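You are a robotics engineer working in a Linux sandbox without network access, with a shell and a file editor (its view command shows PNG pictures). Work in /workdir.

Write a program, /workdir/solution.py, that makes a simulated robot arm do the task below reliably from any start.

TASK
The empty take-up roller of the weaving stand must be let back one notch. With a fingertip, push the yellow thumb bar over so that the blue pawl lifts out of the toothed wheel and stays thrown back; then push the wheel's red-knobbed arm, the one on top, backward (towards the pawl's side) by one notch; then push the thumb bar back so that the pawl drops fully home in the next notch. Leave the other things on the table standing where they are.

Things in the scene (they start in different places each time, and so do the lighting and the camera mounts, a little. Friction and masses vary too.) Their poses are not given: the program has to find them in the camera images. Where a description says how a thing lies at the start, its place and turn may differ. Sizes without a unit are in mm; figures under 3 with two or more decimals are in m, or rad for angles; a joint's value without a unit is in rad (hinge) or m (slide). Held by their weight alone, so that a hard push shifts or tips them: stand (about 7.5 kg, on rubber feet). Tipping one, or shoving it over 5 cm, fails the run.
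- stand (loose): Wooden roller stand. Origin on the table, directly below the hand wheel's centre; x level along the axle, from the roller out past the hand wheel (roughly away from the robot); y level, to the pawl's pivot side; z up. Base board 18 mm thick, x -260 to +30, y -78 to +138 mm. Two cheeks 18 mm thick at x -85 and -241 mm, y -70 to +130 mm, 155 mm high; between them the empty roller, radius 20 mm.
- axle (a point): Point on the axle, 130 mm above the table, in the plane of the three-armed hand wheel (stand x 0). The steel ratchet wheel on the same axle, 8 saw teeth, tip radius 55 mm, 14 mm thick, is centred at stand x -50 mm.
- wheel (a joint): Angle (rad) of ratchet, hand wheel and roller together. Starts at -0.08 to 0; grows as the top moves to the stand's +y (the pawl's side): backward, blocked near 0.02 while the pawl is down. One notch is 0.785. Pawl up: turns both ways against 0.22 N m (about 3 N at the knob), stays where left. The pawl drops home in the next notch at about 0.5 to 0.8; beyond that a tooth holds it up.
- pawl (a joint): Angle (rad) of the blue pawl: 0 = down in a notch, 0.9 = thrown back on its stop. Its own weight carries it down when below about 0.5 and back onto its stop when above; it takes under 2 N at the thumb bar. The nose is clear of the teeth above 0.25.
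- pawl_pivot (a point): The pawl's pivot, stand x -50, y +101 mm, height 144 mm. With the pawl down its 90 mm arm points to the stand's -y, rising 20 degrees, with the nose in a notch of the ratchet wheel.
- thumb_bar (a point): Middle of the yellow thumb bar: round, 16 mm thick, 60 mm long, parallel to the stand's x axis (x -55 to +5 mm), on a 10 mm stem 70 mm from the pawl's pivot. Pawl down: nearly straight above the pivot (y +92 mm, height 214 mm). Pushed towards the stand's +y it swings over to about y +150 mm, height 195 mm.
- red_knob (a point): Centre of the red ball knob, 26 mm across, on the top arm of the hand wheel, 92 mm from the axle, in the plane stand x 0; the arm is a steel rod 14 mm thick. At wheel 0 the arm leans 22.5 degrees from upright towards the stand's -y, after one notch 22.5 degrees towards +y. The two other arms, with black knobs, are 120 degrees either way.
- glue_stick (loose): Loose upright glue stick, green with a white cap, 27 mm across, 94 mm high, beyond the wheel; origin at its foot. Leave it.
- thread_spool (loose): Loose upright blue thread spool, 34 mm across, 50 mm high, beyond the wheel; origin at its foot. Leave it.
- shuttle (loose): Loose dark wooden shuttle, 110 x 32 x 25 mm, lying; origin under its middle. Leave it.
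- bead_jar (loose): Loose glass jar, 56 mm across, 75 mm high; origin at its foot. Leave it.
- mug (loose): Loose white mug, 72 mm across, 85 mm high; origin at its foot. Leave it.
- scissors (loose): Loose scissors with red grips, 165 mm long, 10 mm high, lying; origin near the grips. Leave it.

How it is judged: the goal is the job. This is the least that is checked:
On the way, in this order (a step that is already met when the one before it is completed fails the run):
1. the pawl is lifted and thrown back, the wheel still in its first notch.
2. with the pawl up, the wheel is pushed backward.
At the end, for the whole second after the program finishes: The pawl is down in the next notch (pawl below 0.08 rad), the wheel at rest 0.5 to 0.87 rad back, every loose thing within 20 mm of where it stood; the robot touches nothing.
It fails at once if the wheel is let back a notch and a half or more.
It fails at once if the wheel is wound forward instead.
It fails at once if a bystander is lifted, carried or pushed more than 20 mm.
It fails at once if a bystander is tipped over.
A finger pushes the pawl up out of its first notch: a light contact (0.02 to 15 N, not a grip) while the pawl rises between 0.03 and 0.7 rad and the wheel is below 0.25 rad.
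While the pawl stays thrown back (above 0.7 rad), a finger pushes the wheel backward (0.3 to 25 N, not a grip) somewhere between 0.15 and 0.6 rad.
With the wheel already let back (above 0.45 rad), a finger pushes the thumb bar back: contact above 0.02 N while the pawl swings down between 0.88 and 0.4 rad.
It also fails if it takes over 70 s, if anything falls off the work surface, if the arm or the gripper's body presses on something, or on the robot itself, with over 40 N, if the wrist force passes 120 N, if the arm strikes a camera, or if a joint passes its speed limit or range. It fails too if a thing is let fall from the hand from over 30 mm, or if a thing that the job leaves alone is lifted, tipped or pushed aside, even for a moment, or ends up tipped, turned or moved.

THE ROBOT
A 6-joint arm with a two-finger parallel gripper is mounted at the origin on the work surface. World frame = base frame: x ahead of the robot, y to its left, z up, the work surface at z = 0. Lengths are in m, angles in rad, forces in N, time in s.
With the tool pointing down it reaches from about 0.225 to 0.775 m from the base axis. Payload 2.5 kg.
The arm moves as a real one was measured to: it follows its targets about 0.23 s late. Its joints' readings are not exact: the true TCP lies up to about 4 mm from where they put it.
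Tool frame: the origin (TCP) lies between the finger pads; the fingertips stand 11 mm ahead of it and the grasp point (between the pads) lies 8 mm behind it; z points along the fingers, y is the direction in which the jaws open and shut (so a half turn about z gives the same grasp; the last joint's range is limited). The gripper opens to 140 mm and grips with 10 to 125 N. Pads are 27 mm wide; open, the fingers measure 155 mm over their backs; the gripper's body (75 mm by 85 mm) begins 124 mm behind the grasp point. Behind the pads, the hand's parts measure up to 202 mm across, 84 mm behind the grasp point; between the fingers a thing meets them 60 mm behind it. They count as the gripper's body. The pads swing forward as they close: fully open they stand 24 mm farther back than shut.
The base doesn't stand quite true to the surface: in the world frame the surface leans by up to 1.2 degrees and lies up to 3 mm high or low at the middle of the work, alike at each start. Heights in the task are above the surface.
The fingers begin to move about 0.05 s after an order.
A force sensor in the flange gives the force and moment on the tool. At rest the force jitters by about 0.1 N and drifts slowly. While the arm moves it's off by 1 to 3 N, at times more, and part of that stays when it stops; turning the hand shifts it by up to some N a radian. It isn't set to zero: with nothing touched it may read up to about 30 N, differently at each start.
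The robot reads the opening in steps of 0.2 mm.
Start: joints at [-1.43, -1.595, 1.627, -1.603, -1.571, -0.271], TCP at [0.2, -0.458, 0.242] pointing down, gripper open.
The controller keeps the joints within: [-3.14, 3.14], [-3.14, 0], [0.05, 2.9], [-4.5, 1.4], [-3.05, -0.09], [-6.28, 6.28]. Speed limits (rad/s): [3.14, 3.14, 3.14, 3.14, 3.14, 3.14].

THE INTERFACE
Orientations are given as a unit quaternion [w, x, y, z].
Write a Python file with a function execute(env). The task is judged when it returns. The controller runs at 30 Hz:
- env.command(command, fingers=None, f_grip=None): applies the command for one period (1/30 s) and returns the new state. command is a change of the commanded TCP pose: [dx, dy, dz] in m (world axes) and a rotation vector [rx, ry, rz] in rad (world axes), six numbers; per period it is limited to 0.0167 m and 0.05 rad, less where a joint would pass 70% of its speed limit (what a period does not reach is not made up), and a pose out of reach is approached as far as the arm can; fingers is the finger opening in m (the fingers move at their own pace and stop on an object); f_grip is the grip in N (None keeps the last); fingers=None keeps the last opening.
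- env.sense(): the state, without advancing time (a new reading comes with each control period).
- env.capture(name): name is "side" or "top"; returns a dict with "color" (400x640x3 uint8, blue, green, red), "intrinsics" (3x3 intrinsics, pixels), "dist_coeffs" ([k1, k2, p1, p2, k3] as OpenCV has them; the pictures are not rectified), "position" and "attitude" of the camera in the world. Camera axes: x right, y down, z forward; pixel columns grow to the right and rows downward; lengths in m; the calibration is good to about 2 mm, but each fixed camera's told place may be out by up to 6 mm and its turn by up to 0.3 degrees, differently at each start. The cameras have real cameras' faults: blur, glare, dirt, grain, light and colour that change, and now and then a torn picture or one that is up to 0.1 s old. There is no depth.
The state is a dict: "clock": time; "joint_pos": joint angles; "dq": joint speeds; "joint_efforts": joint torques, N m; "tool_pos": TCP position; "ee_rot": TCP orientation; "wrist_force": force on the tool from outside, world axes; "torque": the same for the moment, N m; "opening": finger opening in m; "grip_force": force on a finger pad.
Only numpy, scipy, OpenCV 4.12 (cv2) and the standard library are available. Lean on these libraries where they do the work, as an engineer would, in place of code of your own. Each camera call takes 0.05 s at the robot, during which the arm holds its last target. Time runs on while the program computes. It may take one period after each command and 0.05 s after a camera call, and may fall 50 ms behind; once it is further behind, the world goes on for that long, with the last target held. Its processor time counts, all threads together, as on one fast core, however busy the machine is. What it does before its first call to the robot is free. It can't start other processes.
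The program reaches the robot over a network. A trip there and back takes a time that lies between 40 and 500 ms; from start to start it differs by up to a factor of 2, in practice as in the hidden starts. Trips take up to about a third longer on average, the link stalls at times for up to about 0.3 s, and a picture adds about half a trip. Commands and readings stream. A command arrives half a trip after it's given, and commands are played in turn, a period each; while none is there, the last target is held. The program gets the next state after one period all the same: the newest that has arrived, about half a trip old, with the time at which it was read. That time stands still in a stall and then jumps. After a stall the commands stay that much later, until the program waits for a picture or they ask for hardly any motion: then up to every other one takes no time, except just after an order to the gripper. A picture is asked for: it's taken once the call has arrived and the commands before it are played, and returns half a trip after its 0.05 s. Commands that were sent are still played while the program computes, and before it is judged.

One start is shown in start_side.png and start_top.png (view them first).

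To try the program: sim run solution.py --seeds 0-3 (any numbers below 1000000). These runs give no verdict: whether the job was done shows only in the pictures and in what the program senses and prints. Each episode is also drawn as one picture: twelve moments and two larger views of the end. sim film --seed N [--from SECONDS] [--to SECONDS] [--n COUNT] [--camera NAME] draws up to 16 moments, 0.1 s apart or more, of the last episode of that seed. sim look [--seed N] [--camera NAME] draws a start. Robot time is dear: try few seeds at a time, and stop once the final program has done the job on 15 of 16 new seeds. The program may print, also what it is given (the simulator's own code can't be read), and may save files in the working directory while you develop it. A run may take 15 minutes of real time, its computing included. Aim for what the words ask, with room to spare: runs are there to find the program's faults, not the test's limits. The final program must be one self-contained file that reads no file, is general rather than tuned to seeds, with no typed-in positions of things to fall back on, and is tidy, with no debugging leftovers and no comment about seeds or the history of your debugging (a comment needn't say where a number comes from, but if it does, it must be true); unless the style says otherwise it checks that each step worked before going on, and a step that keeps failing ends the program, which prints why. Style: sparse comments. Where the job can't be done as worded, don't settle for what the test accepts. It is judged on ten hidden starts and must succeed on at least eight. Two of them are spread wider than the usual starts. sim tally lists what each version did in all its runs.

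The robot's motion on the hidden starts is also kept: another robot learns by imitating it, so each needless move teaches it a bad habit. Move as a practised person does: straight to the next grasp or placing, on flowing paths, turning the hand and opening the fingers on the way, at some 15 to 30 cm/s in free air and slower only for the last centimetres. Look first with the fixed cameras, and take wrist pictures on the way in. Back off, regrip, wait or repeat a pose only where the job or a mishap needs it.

View /workdir/start_side.png

View /workdir/start_top.png

```bash
cd /workdir; ls -la; sim --help; sim run --help; sim look --help; sim film --help; nproc; python3 -c "import cv2,scipy;print(cv2.__version__,scipy.__version__)"
```

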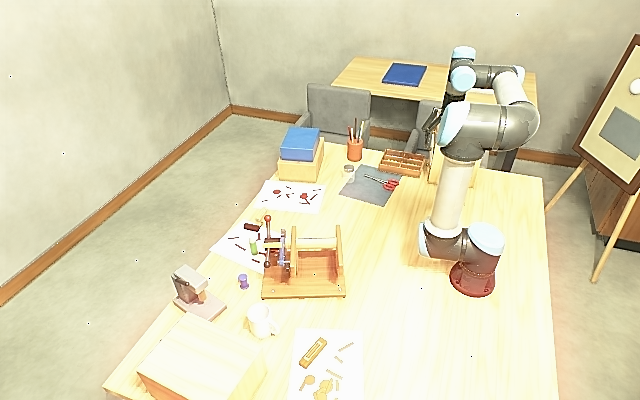

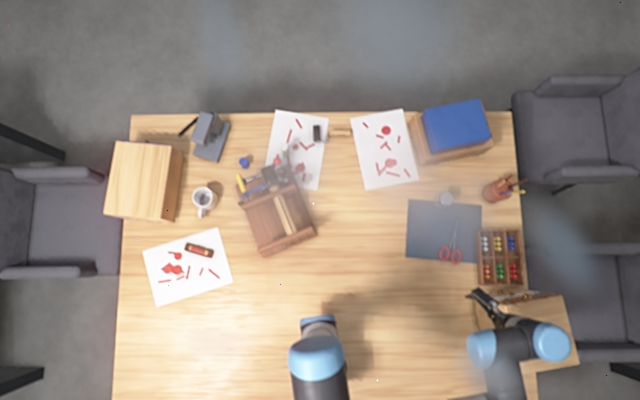

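```text
total 576
drwxr-xr-x  3 agent agent   4096 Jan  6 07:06 .
drwxr-xr-x 23 root  root    4096 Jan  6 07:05 ..
drwxr-xr-x  2 agent agent   4096 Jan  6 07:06 pics
-rw-r--r--  1 agent agent 309091 Jan  1  1970 start_side.png
-rw-r--r--  1 agent agent 263007 Jan  1  1970 start_top.png
usage: sim [-h] {run,look,film,tally} ...

positional arguments:
  {run,look,film,tally}

options:
  -h, --help            show this help message and exit
usage: sim run [-h] [--seeds SEEDS] [--film] program

positional arguments:
  program

options:
  -h, --help     show this help message and exit
  --seeds SEEDS
  --film
usage: sim look [-h] [--seed SEED] [--camera CAMERA]

options:
  -h, --help       show this help message and exit
  --seed SEED
  --camera CAMERA
usage: sim film [-h] [--seed SEED] [--from START] [--to STOP] [--n N]
                [--camera CAMERA]

options:
  -h, --help       show this help message and exit
  --seed SEED
  --from START
  --to STOP
  --n N
  --camera CAMERA
4
4.12.0 1.16.1
```

```bash
cd /workdir; mkdir -p data; cat > grab.py <<'E'
import pickle,time,os,numpy as np
def execute(env):
    s=env.sense(); out={'s':s,'side':[],'top':[]}
    for i in range(3):
        for n in('side','top'):
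            out[n].append(env.capture(n)); print(n,env.sense()['clock'])
    print(s)
    for n in('side','top'): print({k:v for k,v in out[n][0].items() if k!='color'})
    pickle.dump(out,open('/workdir/data/g_%d.pkl'%time.time_ns(),'wb'))
E
sim run grab.py --seeds 0-1; ls data pics; sim look --seed 2; sim tally
```

```text
seed 0: ran (2.24 s)
  peaks (forces smoothed over 0.04 s; joint_speed as a share of its limit): {'wrist_N': 0.03, 'joint_speed': 0.0}
  printed:
    side 0.1083
    top 0.2667
    side 0.4417
    top 0.6
    side 0.7167
    top 0.9083
    {'clock': 0.0, 'joint_pos': array([-1.430304, -1.5945  ,  1.627212, -1.6035  , -1.5708  , -0.27132 ]), 'dq': array([ 3.50038220e-04, -2.64377582e-04, -1.30449431e-03,  1.96606774e-05,
           -7.76259882e-04, -2.32801973e-04]), 'joint_efforts': array([-2.69968047e-02, -2.23159144e+01, -2.37249332e+01, -2.65997848e+00,
            1.06381818e-02,  4.26733235e-03]), 'tool_pos': array([ 0.20013327, -0.45820422,  0.24219296]), 'ee_rot': array([-1.91910315e-06,  8.36740938e-01, -5.47598943e-01, -4.12601870e-06]), 'wrist_force': array([  8.51638645,  15.91475232, -26.62826467]), 'torque': array([ 0.50626044, -0.03589334,  0.14123498]), 'grip_force': 0.0, 'opening': 0.140104}
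    {'intrinsics': array([[399.5,   0. , 318.1],
           [  0. , 399.5, 218.2],
           [  0. ,   0. ,   1. ]]), 'dist_coeffs': array([0.0319, 0.    , 0.    , 0.    , 0.    ]), 'position': array([0.17196385, 1.03200545, 1.07799162]), 'attitude': array([ 0.07511052, -0.18260515,  0.88838561, -0.41446927])}
    {'intrinsics': array([[391.42,   0.  , 319.06],
           [  0.  , 390.97, 198.53],
           [  0.  ,   0.  ,   1.  ]]), 'dist_coeffs': array([-0.05472,  0.0615 ,  0.0004 ,  0.00075, -0.02051]), 'position': array([ 0.37555225, -0.01049462,  1.45072251]), 'attitude': array([ 0.05912423, -0.70202461,  0.70764204, -0.05393068])}
seed 1: ran (2.31 s)
  peaks (forces smoothed over 0.04 s; joint_speed as a share of its limit): {'wrist_N': 0.03, 'joint_speed': 0.0}
  printed:
    side 0.1167
    top 0.3
    side 0.475
    top 0.625
    side 0.7833
    top 0.975
    {'clock': 0.0, 'joint_pos': array([-1.430304, -1.5945  ,  1.6272  , -1.603512, -1.5708  , -0.271296]), 'dq': array([-0.00023486,  0.00014793, -0.00117975,  0.00033648,  0.00085132,
            0.0005052 ]), 'joint_efforts': array([-2.46993077e-02, -2.23298074e+01, -2.37196895e+01, -2.65840508e+00,
            2.23457154e-02,  9.89557172e-03]), 'tool_pos': array([ 0.20013441, -0.45821228,  0.24220006]), 'ee_rot': array([ 7.10264418e-06,  8.36734367e-01, -5.47608984e-01,  3.78654119e-06]), 'wrist_force': array([  2.24461246, -15.49550995,  -6.87518683]), 'torque': array([0.04043081, 0.0062389 , 0.01048318]), 'grip_force': 0.0, 'opening': 0.140104}
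    {'intrinsics': array([[399.5,   0. , 318.1],
           [  0. , 399.5, 218.2],
           [  0. ,   0. ,   1. ]]), 'dist_coeffs': array([0.0319, 0.    , 0.    , 0.    , 0.    ]), 'position': array([0.17163274, 1.04620029, 1.09254466]), 'attitude': array([ 0.08243605, -0.16283139,  0.89332308, -0.41068736])}
    {'intrinsics': array([[391.42,   0.  , 319.06],
           [  0.  , 390.97, 198.53],
           [  0.  ,   0.  ,   1.  ]]), 'dist_coeffs': array([-0.05472,  0.0615 ,  0.0004 ,  0.00075, -0.02051]), 'position': array([ 3.58195570e-01, -1.17991710e-04,  1.47200183e+00]), 'attitude': array([ 0.06339804, -0.69713848,  0.7120278 , -0.054727  ])}
2 run
data:
g_1799219181769877654.pkl
g_1799219181926668176.pkl

pics:
picture: /workdir/pics/look_1.png
version 1, grab.py: 2 runs, on seeds 0-1; peak wrist force 0 N, highest fall 0 mm, largest shift of a thing to be left alone 0 mm
The program as it stands hasn't run.
```

```bash
cd /workdir; sed -i '/print/{s/; print(n.*//;/^    print/d;/for n in.*print/d}' grab.py; cat grab.py; sim run grab.py --seeds 2-11 | grep seed; 
cat > view.py <<'E'
import pickle,glob,cv2,numpy as np
from scipy.spatial.transform import Rotation as R
fs=sorted(glob.glob('data/g_*.pkl'))
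for n in('side','top'):
    t=[]
    for f in fs[:12]:
        c=pickle.load(open(f,'rb'))[n][0]
        Rm=R.from_quat(c['attitude'],scalar_first=True).as_matrix()
        p=Rm.T@(np.array([.6,.05,.1])-c['position']);u=(c['intrinsics']@p/p[2])[:2]
        t.append(cv2.resize(cv2.getRectSubPix(c['color'],(240,160),tuple(u)),None,fx=2,fy=2,interpolation=cv2.INTER_CUBIC))
    cv2.imwrite('pics/all_%s.png'%n,np.vstack([np.hstack(t[i:i+3]) for i in range(0,12,3)]))
E
python3 view.py
```

View /workdir/pics/all_side.png

View /workdir/pics/all_top.png

View /workdir/pics/look_1.png

```text
import pickle,time,os,numpy as np
def execute(env):
    s=env.sense(); out={'s':s,'side':[],'top':[]}
    for i in range(3):
        for n in('side','top'):
            out[n].append(env.capture(n))
    pickle.dump(out,open('/workdir/data/g_%d.pkl'%time.time_ns(),'wb'))
seed 2: ran (2.33 s)
seed 3: ran (2.43 s)
seed 4: ran (2.18 s)
seed 5: ran (2.52 s)
seed 6: ran (2.25 s)
seed 7: ran (2.17 s)
seed 8: ran (2.56 s)
seed 9: ran (2.48 s)
seed 10: ran (2.29 s)
seed 11: ran (2.29 s)
```

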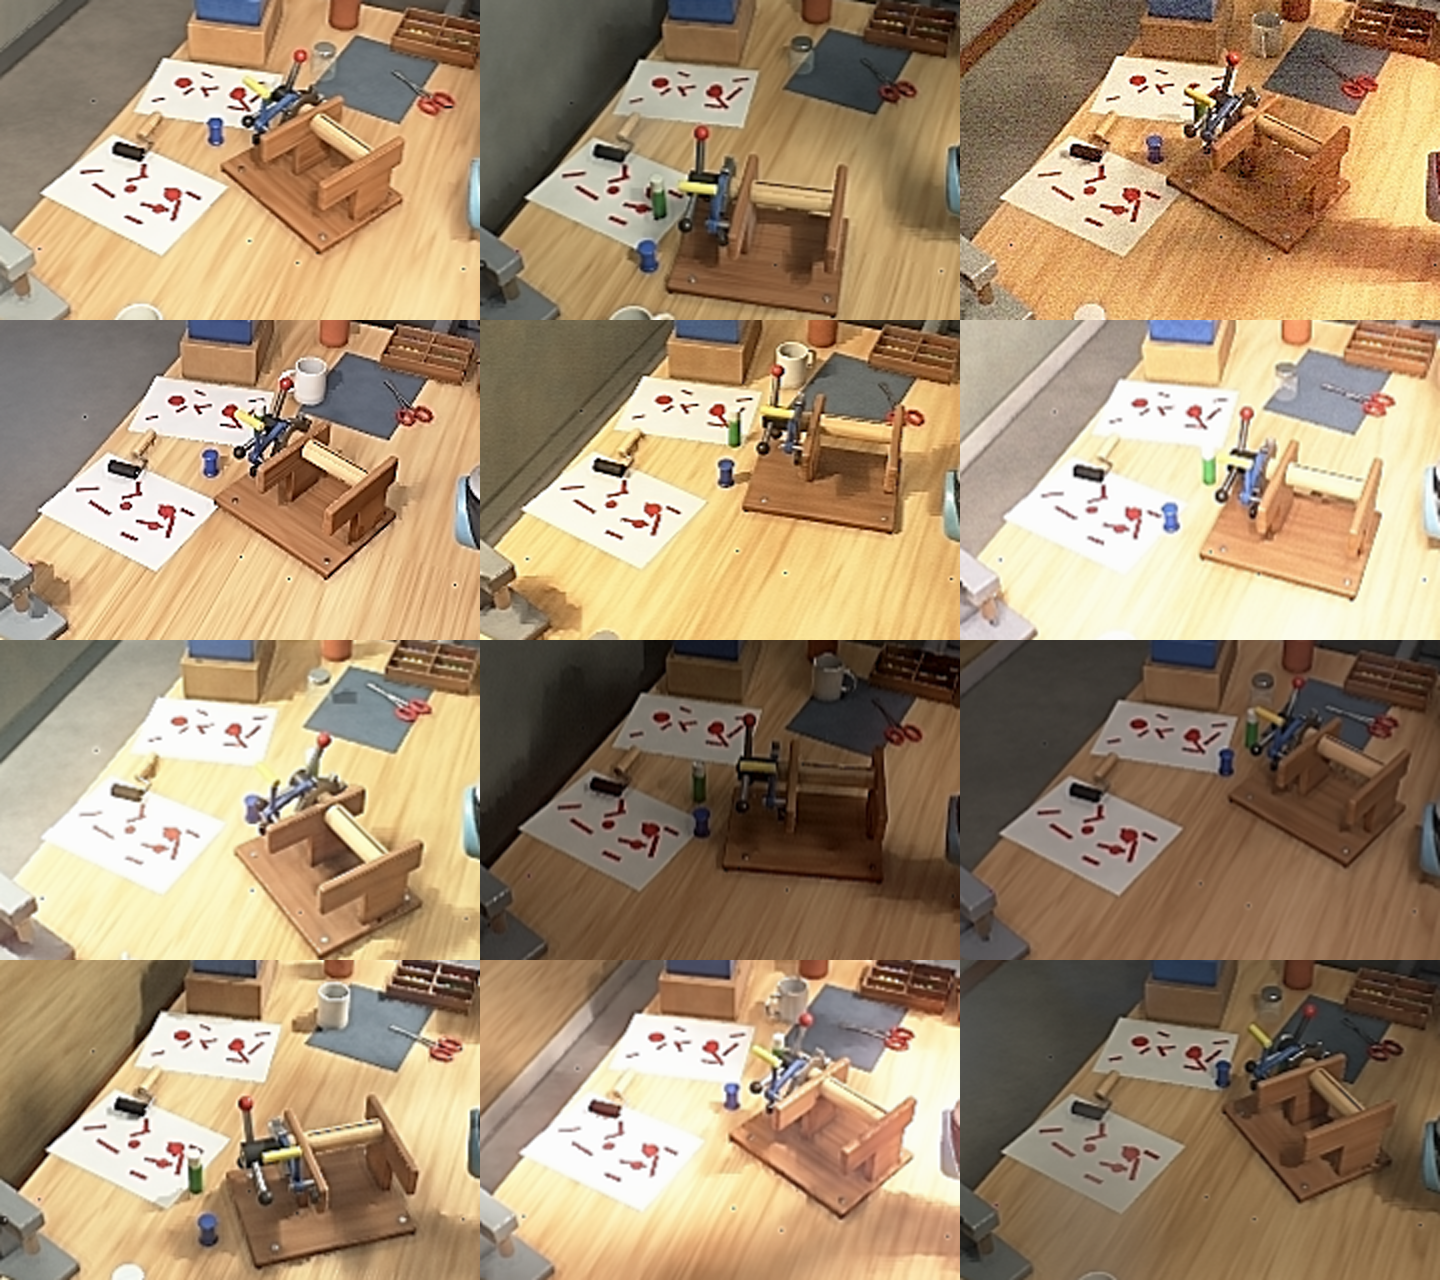

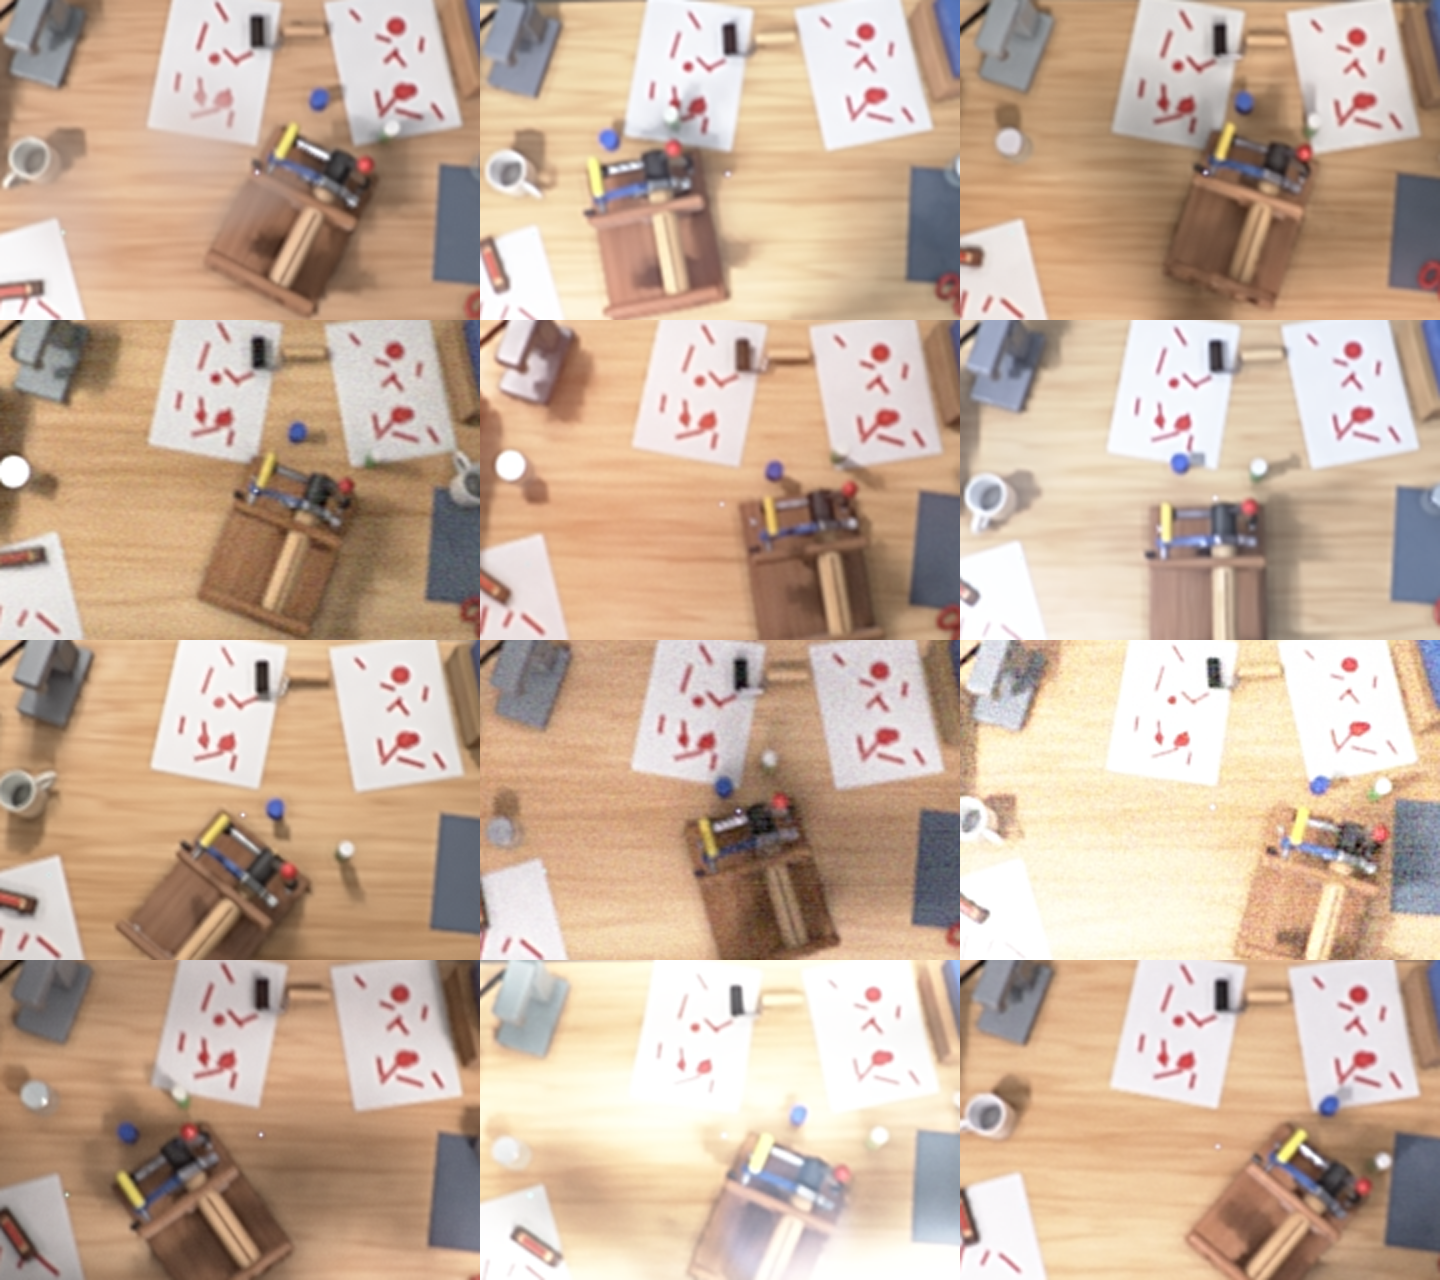

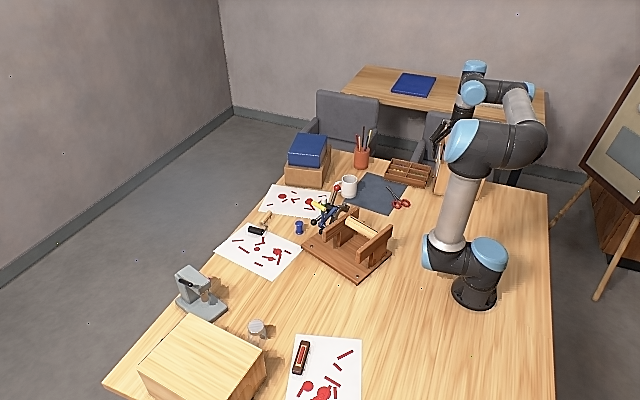

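```bash
cd /workdir; cat > view2.py <<'E'
import pickle,glob,cv2,numpy as np
from scipy.spatial.transform import Rotation as R
fs=sorted(glob.glob('data/g_*.pkl'))
rows=[]
for n in('side','top'):
    t=[]
    for i,pt in((0,(.53,0.01,.1)),(9,(.52,.14,.1)),(5,(.48,.05,.1))):
        d=pickle.load(open(fs[i],'rb'))[n];c=d[0]
        im=np.mean([k['color'] for k in d],0).astype(np.uint8)
        Rm=R.from_quat(c['attitude'],scalar_first=True).as_matrix()
        p=Rm.T@(np.array(pt)-c['position']);u=(c['intrinsics']@p/p[2])[:2].round()
        t.append(cv2.resize(cv2.getRectSubPix(im,(121,121),tuple(u)),None,fx=5,fy=5,interpolation=cv2.INTER_CUBIC))
    rows.append(np.hstack(t))
cv2.imwrite('pics/z.png',np.vstack(rows))
d=pickle.load(open(fs[0],'rb'))
for f in fs:
    d=pickle.load(open(f,'rb'));print([ (np.round(c['color'].mean(),1)) for n in('side','top') for c in d[n]], np.ptp([c['position'] for c in d['top']],axis=0))
E
python3 view2.py; ls pics
```

View /workdir/pics/z.png

```text
[np.float64(144.7), np.float64(144.7), np.float64(144.7), np.float64(125.0), np.float64(125.5), np.float64(125.5)] [0. 0. 0.]
[np.float64(117.3), np.float64(117.4), np.float64(114.4), np.float64(145.0), np.float64(146.1), np.float64(145.0)] [0. 0. 0.]
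[np.float64(137.2), np.float64(134.7), np.float64(135.5), np.float64(118.3), np.float64(117.9), np.float64(117.5)] [0. 0. 0.]
[np.float64(136.7), np.float64(135.8), np.float64(137.0), np.float64(111.6), np.float64(109.6), np.float64(106.3)] [0. 0. 0.]
[np.float64(129.3), np.float64(129.1), np.float64(129.3), np.float64(114.7), np.float64(114.7), np.float64(114.7)] [0. 0. 0.]
[np.float64(196.5), np.float64(196.7), np.float64(192.2), np.float64(145.8), np.float64(145.8), np.float64(145.8)] [0. 0. 0.]
[np.float64(150.3), np.float64(152.9), np.float64(156.4), np.float64(116.3), np.float64(116.3), np.float64(116.3)] [0. 0. 0.]
[np.float64(81.5), np.float64(80.2), np.float64(81.6), np.float64(124.4), np.float64(122.8), np.float64(124.1)] [0. 0. 0.]
[np.float64(84.0), np.float64(85.7), np.float64(81.2), np.float64(171.2), np.float64(170.1), np.float64(171.3)] [0. 0. 0.]
[np.float64(148.3), np.float64(148.3), np.float64(146.2), np.float64(108.3), np.float64(108.5), np.float64(111.9)] [0. 0. 0.]
[np.float64(176.8), np.float64(180.4), np.float64(179.5), np.float64(198.1), np.float64(195.5), np.float64(196.5)] [0. 0. 0.]
[np.float64(92.2), np.float64(96.0), np.float64(90.8), np.float64(132.2), np.float64(132.2), np.float64(125.9)] [0. 0. 0.]
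all_side.png
all_top.png
look_1.png
z.png
```

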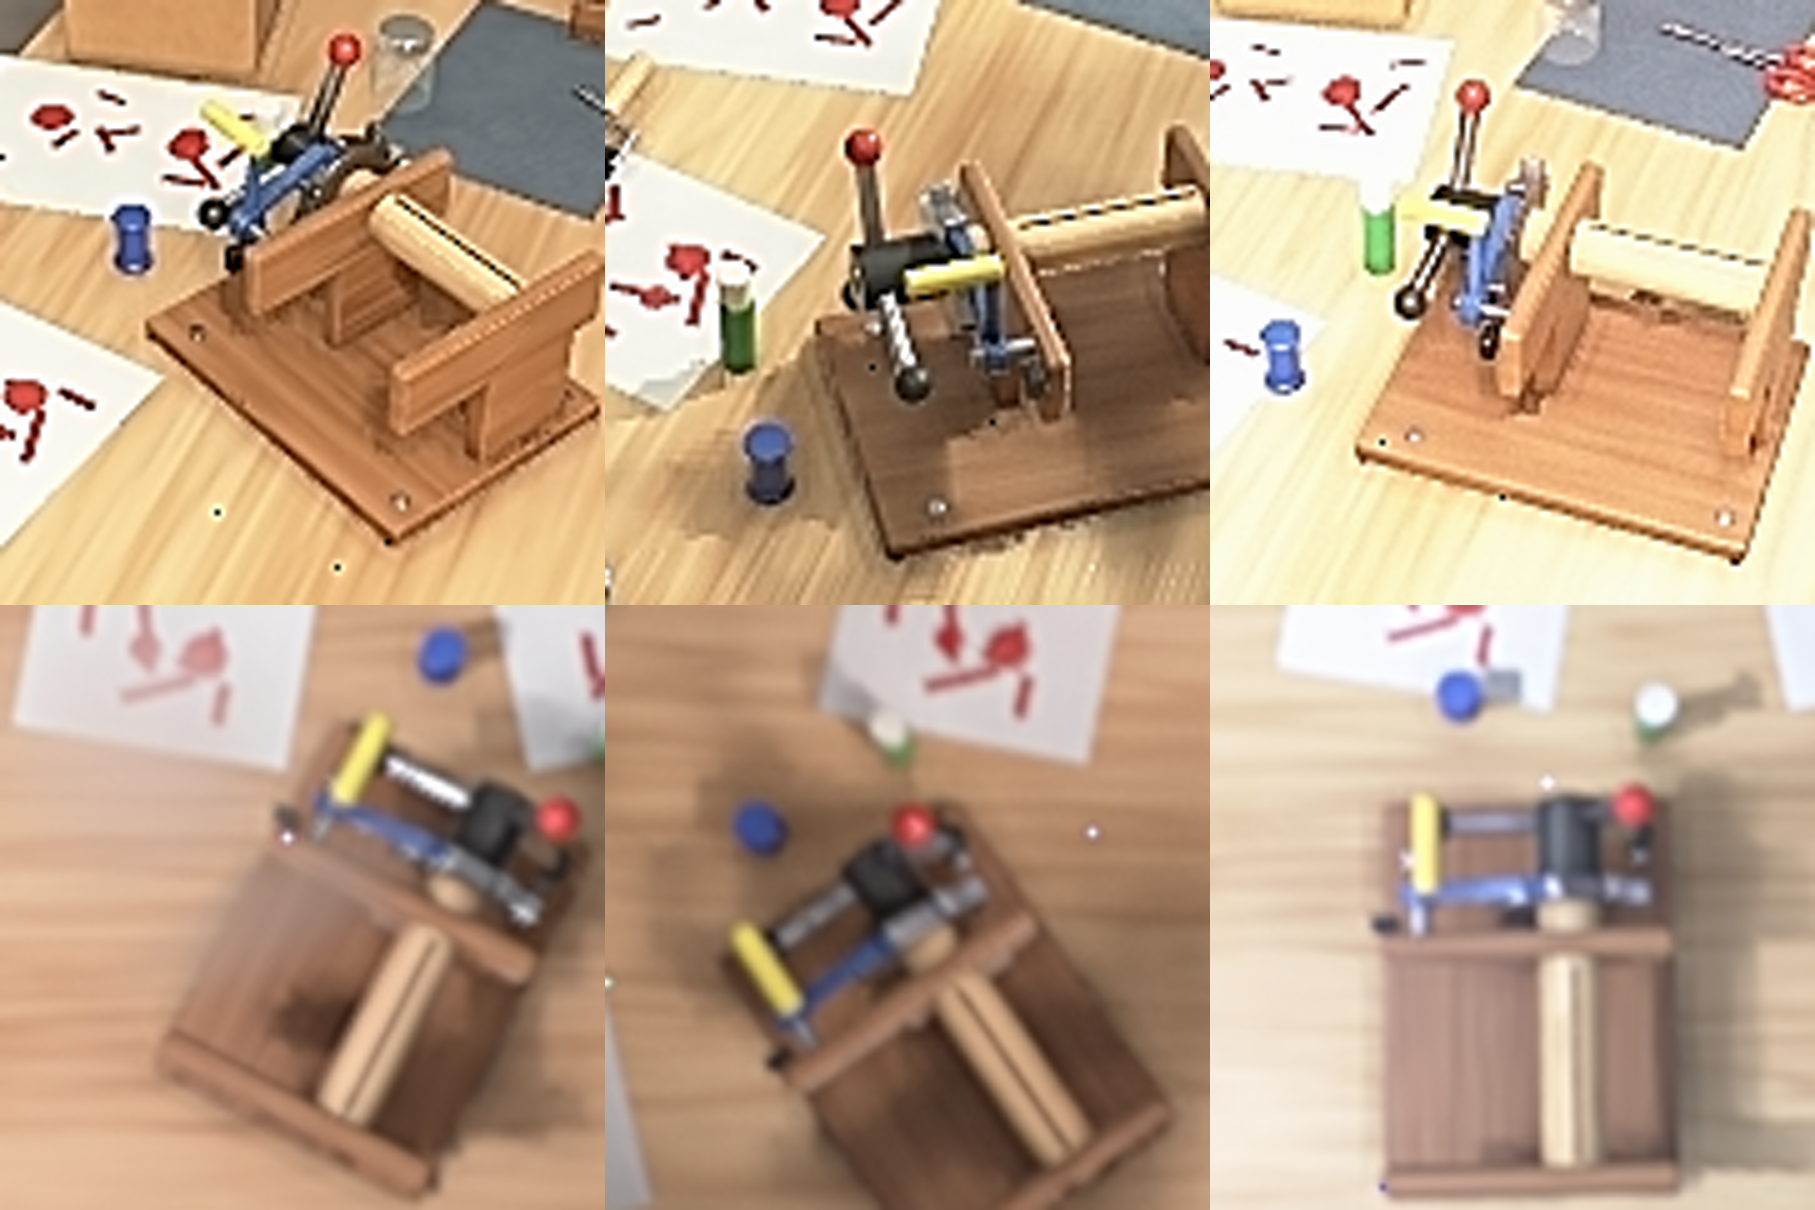

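```bash
cd /workdir; cat > vis.py <<'E'
import cv2
import numpy as np
from scipy.spatial.transform import Rotation

cv2.setNumThreads(1)

# Stand geometry, in the stand's frame.
AXLE = np.array([0.0, 0.0, 0.130])
PIVOT = np.array([-0.050, 0.101, 0.144])
MIDDLE = np.array([-0.100, 0.030, 0.140])
KNOB_ARM, KNOB_RADIUS, KNOB_LEAN = 0.092, 0.013, -np.pi / 8
BAR_ARM, BAR_RADIUS, BAR_LEAN = 0.070, 0.008, -0.129
PAWL_STOP = 0.9

# Surfaces that get a colour of their own, with a rough guess of it (BGR).
PAINT = dict(table=(140, 185, 220), board=(70, 100, 150), board_x=(50, 75, 115), board_y=(50, 75, 115),
             cheek=(90, 125, 180), cheek_x=(60, 90, 135), cheek_y=(60, 90, 135), roller=(135, 185, 220),
             hub=(45, 45, 45), ratchet=(100, 100, 105), spoke=(80, 80, 85), black=(40, 40, 40),
             red=(50, 45, 215), yellow=(80, 215, 235), blue=(170, 100, 65))
LABEL = {name: i for i, name in enumerate(PAINT)}
RING = np.array([[np.cos(a), np.sin(a)] for a in np.arange(12) * np.pi / 6])


def turn_z(yaw):
    c, s = np.cos(yaw), np.sin(yaw)
    return np.array([[c, -s, 0], [s, c, 0], [0, 0, 1]])


def leaning(angle):
    return np.array([0, np.sin(angle), np.cos(angle)])


def knob_at(wheel):
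    return AXLE + KNOB_ARM * leaning(KNOB_LEAN + wheel)


def bar_at(pawl):
    return PIVOT + BAR_ARM * leaning(BAR_LEAN + pawl)


def disc(normal, radius):
    n = normal / np.linalg.norm(normal)
    u = np.array([1 - n[0] ** 2, -n[0] * n[1], -n[0] * n[2]]) if abs(n[0]) < 0.9 else np.array([-n[1], n[0], 0])
    u /= np.linalg.norm(u)
    v = (n[1] * u[2] - n[2] * u[1], n[2] * u[0] - n[0] * u[2], n[0] * u[1] - n[1] * u[0])
    return radius * RING @ np.array([u, v])


def rod(a, b, radius):
    ring = disc(b - a, radius)
    return np.vstack([a + ring, b + ring])


def box_faces(name, low, high, eye):
    corners = np.array([[x, y, z] for x in (low[0], high[0]) for y in (low[1], high[1]) for z in (low[2], high[2])])
    for axis, suffix in enumerate(("_x", "_y", "")):
        if not low[axis] <= eye[axis] <= high[axis]:
            yield name + suffix, corners[corners[:, axis] == np.clip(eye[axis], low[axis], high[axis])]


def stand_parts(eye, wheel, pawl):
    """Convex parts (surface name, points) in drawing order for an eye above the stand."""
    def x(value):
        return np.array([value, 0, 0])

    def cheek(at):
        return [*box_faces("cheek", (at - 0.009, -0.045, 0.018), (at + 0.009, 0.045, 0.105), eye),
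                *box_faces("cheek", (at - 0.009, -0.070, 0.105), (at + 0.009, 0.130, 0.155), eye)]

    def spoke(turn, colour):
        end = knob_at(wheel + turn)
        start = AXLE + 0.2 * (end - AXLE)
        return [("spoke", rod(start, end, 0.007)), (colour, end + disc(eye - end, KNOB_RADIUS))]

    bar = bar_at(pawl)
    nose = PIVOT + 0.090 * leaning(np.radians(-70) + pawl)
    slices = [(-0.241, cheek(-0.241)),
              (-0.163, [("roller", rod(AXLE + x(-0.232), AXLE + x(-0.094), 0.020))]),
              (-0.085, cheek(-0.085)),
              (-0.066, [("roller", rod(AXLE + x(-0.076), AXLE + x(-0.057), 0.020))]),
              (-0.050, [("ratchet", rod(AXLE + x(-0.057), AXLE + x(-0.043), 0.048)),
                        ("blue", rod(PIVOT, nose, 0.007)), ("blue", rod(PIVOT, bar, 0.005))]),
              (0.0, [*spoke(-2 * np.pi / 3, "black"), ("hub", rod(AXLE + x(-0.043), AXLE + x(0.012), 0.020)),
                     *spoke(2 * np.pi / 3, "black")])]
    slices.sort(key=lambda s: -abs(s[0] - eye[0]))
    return [*box_faces("board", (-0.260, -0.078, 0.002), (0.030, 0.138, 0.018), eye),
            *(part for _, parts in slices for part in parts),
            *spoke(0, "red"), ("yellow", rod(bar + x(-0.005), bar + x(0.055), BAR_RADIUS))]


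class View:
    """One picture with its calibration. A stand pose is (x, y, yaw, wheel, pawl)."""

    def __init__(self, shot):
        self.image = shot["color"].astype(np.float32)
        self.K = np.asarray(shot["intrinsics"], float)
        self.dist = np.asarray(shot["dist_coeffs"], float)
        self.eye = np.asarray(shot["position"], float)
        self.axes = Rotation.from_quat(np.roll(shot["attitude"], -1)).as_matrix()

    def project(self, points):
        p = (points - self.eye) @ self.axes
        x, y = p[..., 0] / p[..., 2], p[..., 1] / p[..., 2]
        k1, k2, p1, p2, k3 = self.dist
        r2 = x * x + y * y
        k = 1 + r2 * (k1 + r2 * (k2 + r2 * k3))
        u = x * k + 2 * p1 * x * y + p2 * (r2 + 2 * x * x)
        v = y * k + 2 * p2 * x * y + p1 * (r2 + 2 * y * y)
        return np.stack([self.K[0, 0] * u + self.K[0, 2], self.K[1, 1] * v + self.K[1, 2]], -1)

    def outlines(self, pose):
        rot, origin = turn_z(pose[2]), np.array([pose[0], pose[1], 0])
        names, points = zip(*stand_parts((self.eye - origin) @ rot, pose[3], pose[4]))
        pixels = self.project(np.vstack(points) @ rot.T + origin)
        return list(zip(names, np.split(pixels, np.cumsum([len(p) for p in points])[:-1])))

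    def labels(self, pose, corner, size, fine):
        canvas = np.zeros((size[1] * fine, size[0] * fine), np.uint8)
        for name, pixels in self.outlines(pose):
            fixed = np.round(((pixels - corner + 0.5) * fine - 0.5) * 16).astype(np.int32)
            cv2.fillConvexPoly(canvas, cv2.convexHull(fixed), LABEL[name], shift=4)
        return canvas

    def render(self, pose, corner, size, colours, fine=4):
        table = np.zeros((256, 1, 3), np.uint8)
        table[:len(colours), 0] = np.clip(colours, 0, 255)
        picture = cv2.applyColorMap(self.labels(pose, corner, size, fine), table)
        return cv2.resize(picture, size, interpolation=cv2.INTER_AREA).astype(np.float32)

    def crop(self, corner, size):
        return cv2.getRectSubPix(self.image, size, tuple(corner + (np.array(size) - 1) / 2))


def band_pass(image, low, high):
    return cv2.GaussianBlur(image, (0, 0), low) - cv2.GaussianBlur(image, (0, 0), high)


# BGR to brightness and two colour differences, the latter weighted up.
OPPONENT = np.array([[0.33, 0.33, 0.33], [0, -1.2, 1.2], [-0.9, 0.6, 0.3]], np.float32)


def contrast(image):
    """Local contrast of about equal strength in glare and in shade."""
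    detail = band_pass(cv2.transform(image, OPPONENT), 1.0, 4.0)
    energy = cv2.GaussianBlur((detail ** 2).sum(2), (0, 0), 6.0)
    return detail / np.sqrt(energy + 0.5 * energy.mean() + 1e-3)[..., None]


def search_stand(views, count):
    """Best few poses, by matching renderings over the arm's reach in all views at once."""
    cell, half = 0.006, 36
    xs, ys = np.arange(0.2, 0.85, cell), np.arange(-0.45, 0.45, cell)
    yaws = np.radians(np.arange(-78, 79, 6))
    centre = np.array([xs.mean(), ys.mean()])

    def plane(view, x0, y0, nx, ny):
        i, j = np.mgrid[-half:nx + half, -half:ny + half]
        return view.project(np.stack([x0 + cell * i, y0 + cell * j, np.full(i.shape, MIDDLE[2])], -1)).astype(np.float32)

    def pose_at(xy, yaw):
        return np.array([*(xy - (turn_z(yaw) @ MIDDLE)[:2]), yaw, -0.04, 0])

    score = np.zeros((len(yaws), len(xs), len(ys)), np.float32)
    for view in views:
        grid = plane(view, xs[0], ys[0], len(xs), len(ys))
        seen = contrast(cv2.remap(view.image, grid, None, cv2.INTER_LINEAR, borderMode=cv2.BORDER_REPLICATE))
        grid = plane(view, *centre, 1, 1)
        corner = np.floor(grid.min((0, 1)))
        size = tuple(int(n) + 2 for n in grid.max((0, 1)) - corner)
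        for k, yaw in enumerate(yaws):
            drawn = view.render(pose_at(centre, yaw), corner, size, list(PAINT.values()), fine=2)
            template = contrast(cv2.remap(drawn, grid - corner, None, cv2.INTER_LINEAR))
            match = cv2.matchTemplate(seen, template, cv2.TM_CCORR) / (template ** 2).sum()
            score[k] += cv2.dilate(match, np.ones((3, 3)))
    found = []
    for _ in range(count):
        k, i, j = np.unravel_index(score.argmax(), score.shape)
        found.append((pose_at(np.array([xs[i], ys[j]]), yaws[k]), score[k, i, j]))
        score[max(k - 2, 0):k + 3, max(i - 5, 0):i + 6, max(j - 5, 0):j + 6] = -1
    return found


class Fit:
    """Compares renderings of the stand with a window of a picture."""

    def __init__(self, view, pose, blur):
        self.view, self.blur = view, blur
        pixels = np.vstack([p for _, p in view.outlines(pose)])
        self.corner = np.floor(pixels.min(0)) - 6
        self.size = tuple(int(n) + 7 for n in pixels.max(0) - self.corner)
        self.near = cv2.dilate(view.labels(pose, self.corner, self.size, 1), np.ones((7, 7))) > 0
        self.seen = self.filtered(view.crop(self.corner, self.size), blur - 0.3)

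    def filtered(self, image, blur):
        return band_pass(image, blur, 3 * self.blur + 1)[self.near]

    def paint(self, pose):
        """Least-squares colours of the surfaces, held lightly to their guesses."""
        labels = self.view.labels(pose, self.corner, self.size, 4)
        cover = np.stack([cv2.resize(cv2.compare(labels, i, cv2.CMP_EQ), self.size, interpolation=cv2.INTER_AREA)
                          for i in range(len(PAINT))], -1)
        basis = self.filtered(cover.astype(np.float32) / 255, self.blur)
        guess = np.array(list(PAINT.values()), float)
        guess *= np.clip(np.sum(basis @ guess * self.seen) / np.sum((basis @ guess) ** 2), 0.3, 1.2)
        colours = guess + np.linalg.solve(basis.T @ basis + 0.5 * np.eye(len(PAINT)), basis.T @ (self.seen - basis @ guess))
        self.colours = colours + 128 - (colours.max(0) + colours.min(0)) / 2

    def residual(self, pose):
        drawn = self.view.render(pose, self.corner, self.size, self.colours)
        return (self.filtered(drawn, self.blur) - self.seen) @ OPPONENT.T


def refine(view, pose):
    """Robust Gauss-Newton fit of x, y, yaw and wheel; also returns the share of the picture explained."""
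    steps = np.eye(5)[:4] * [0.002, 0.002, 0.015, 0.03, 0]
    for blur, rounds in ((2.0, 3), (1.0, 4)):
        fit = Fit(view, pose, blur)
        for n in range(rounds):
            if n % 2 == 0:
                fit.paint(pose)
            r = fit.residual(pose)
            error = (r ** 2).sum(1, keepdims=True)
            weight = 1 / np.sqrt(1 + error / (6 * np.median(error) + 1e-3))
            J = np.stack([((fit.residual(pose + s) - fit.residual(pose - s)) * weight / 2).ravel() for s in steps], 1)
            pose = pose - np.clip(1.3 * np.linalg.lstsq(J, (r * weight).ravel(), rcond=None)[0], -3, 3) @ steps
            pose[3] = np.clip(pose[3], -0.1, 0.02)
    return pose, 1 - (fit.residual(pose) ** 2).sum() / ((fit.seen @ OPPONENT.T) ** 2).sum()
E
cat > t1.py <<'E'
import pickle,glob,time,sys
from vis import *
np.set_printoptions(precision=4,suppress=True,linewidth=200)
fs=sorted(glob.glob('data/g_*.pkl'));T={'side':[],'top':[]}
for f in fs:
    d=pickle.load(open(f,'rb'));vs=[View(d[n][0]) for n in T]
    t=time.process_time();c=search_stand(vs,3);t1=time.process_time()
    rs=[refine(v,c[0][0]) for v in vs];t2=time.process_time()
    print(np.array([k[1] for k in c]),c[0][0][:3],rs[1][0][:4],'d',(rs[0][0]-rs[1][0])[:4],'q %.2f %.2f t %.2f %.2f'%(rs[0][1],rs[1][1],t1-t,t2-t1))
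    for n,v,(p,q) in zip(T,vs,rs):
        co=np.round(v.project(turn_z(p[2])@(MIDDLE-[0,0,.04])+[p[0],p[1],0]))-55
        im=cv2.resize(v.crop(co,(110,110)),None,fx=4,fy=4,interpolation=cv2.INTER_CUBIC).clip(0,255).astype(np.uint8)
        L=v.labels(p,co,(110,110),4);e=(L!=np.roll(L,1,0))|(L!=np.roll(L,1,1));im[e]=(0,255,0);T[n].append(im)
for n,t in T.items():cv2.imwrite('pics/fit_%s.png'%n,np.vstack([np.hstack(t[i:i+4]) for i in range(0,12,4)]))
E
OMP_NUM_THREADS=1 OPENBLAS_NUM_THREADS=1 python3 t1.py
```

View /workdir/pics/fit_side.png

View /workdir/pics/fit_top.png

```text
[1.1958 0.538  0.3751] [ 0.5776 -0.118  -0.5236] [ 0.589  -0.1228 -0.4884 -0.0111] d [-0.0099  0.0057  0.011   0.012 ] q 0.42 0.59 t 0.29 0.24
[1.1655 0.5425 0.48  ] [0.5921 0.1594 0.2094] [ 0.5954  0.1632  0.1671 -0.0646] d [ 0.0033 -0.0131 -0.0027  0.0068] q 0.57 0.61 t 0.26 0.23
[1.0549 0.4378 0.4181] [ 0.6038 -0.0834 -0.3142] [ 0.6064 -0.0909 -0.3125 -0.031 ] d [ 0.0039  0.0089  0.0065 -0.0111] q 0.28 0.60 t 0.26 0.23
[1.3366 0.4776 0.461 ] [ 0.5858 -0.0834 -0.3142] [ 0.5885 -0.09   -0.3579 -0.0408] d [ 0.0022  0.0058  0.0062 -0.0114] q 0.50 0.54 t 0.26 0.23
[1.1478 0.5563 0.4968] [ 0.5546 -0.1334  0.1047] [ 0.5655 -0.1246  0.1676 -0.0719] d [-0.0021 -0.003  -0.0026 -0.0034] q 0.43 0.53 t 0.26 0.22
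[1.276  0.5059 0.5046] [0.534 0.006 0.   ] [ 0.5364  0.0098  0.0022 -0.0805] d [ 0.0023 -0.0004  0.0114  0.0003] q 0.59 0.59 t 0.26 0.22
[1.1858 0.4703 0.4228] [ 0.4853 -0.005  -0.6283] [ 0.4917 -0.0036 -0.6535 -0.062 ] d [ 0.0012  0.0013 -0.0071  0.0188] q 0.42 0.55 t 0.26 0.26
[1.244  0.4995 0.4885] [ 0.5684 -0.0216  0.3142] [ 0.5719 -0.0177  0.3003 -0.0072] d [ 0.0042  0.0005 -0.0152 -0.0144] q 0.50 0.60 t 0.26 0.22
[0.9746 0.5461 0.4609] [ 0.5258 -0.2094 -0.3142] [ 0.5293 -0.211  -0.3174 -0.0306] d [-0.0039  0.0164  0.0233 -0.0108] q 0.41 0.51 t 0.26 0.23
[1.0409 0.4427 0.4213] [0.5325 0.1485 0.6283] [ 0.5394  0.1585  0.6328 -0.0201] d [-0.003  -0.0069  0.0003  0.0032] q 0.39 0.70 t 0.27 0.24
[0.9317 0.4219 0.421 ] [ 0.5192 -0.1161 -0.4189] [ 0.5087 -0.1141 -0.4185 -0.0949] d [ 0.0143 -0.0005  0.0059  0.0055] q 0.37 0.53 t 0.26 0.24
[0.8622 0.5123 0.387 ] [ 0.4942 -0.1912 -0.733 ] [ 0.5047 -0.1925 -0.6736 -0.0401] d [-0.0019  0.0105  0.0051  0.0156] q 0.43 0.62 t 0.26 0.24
```

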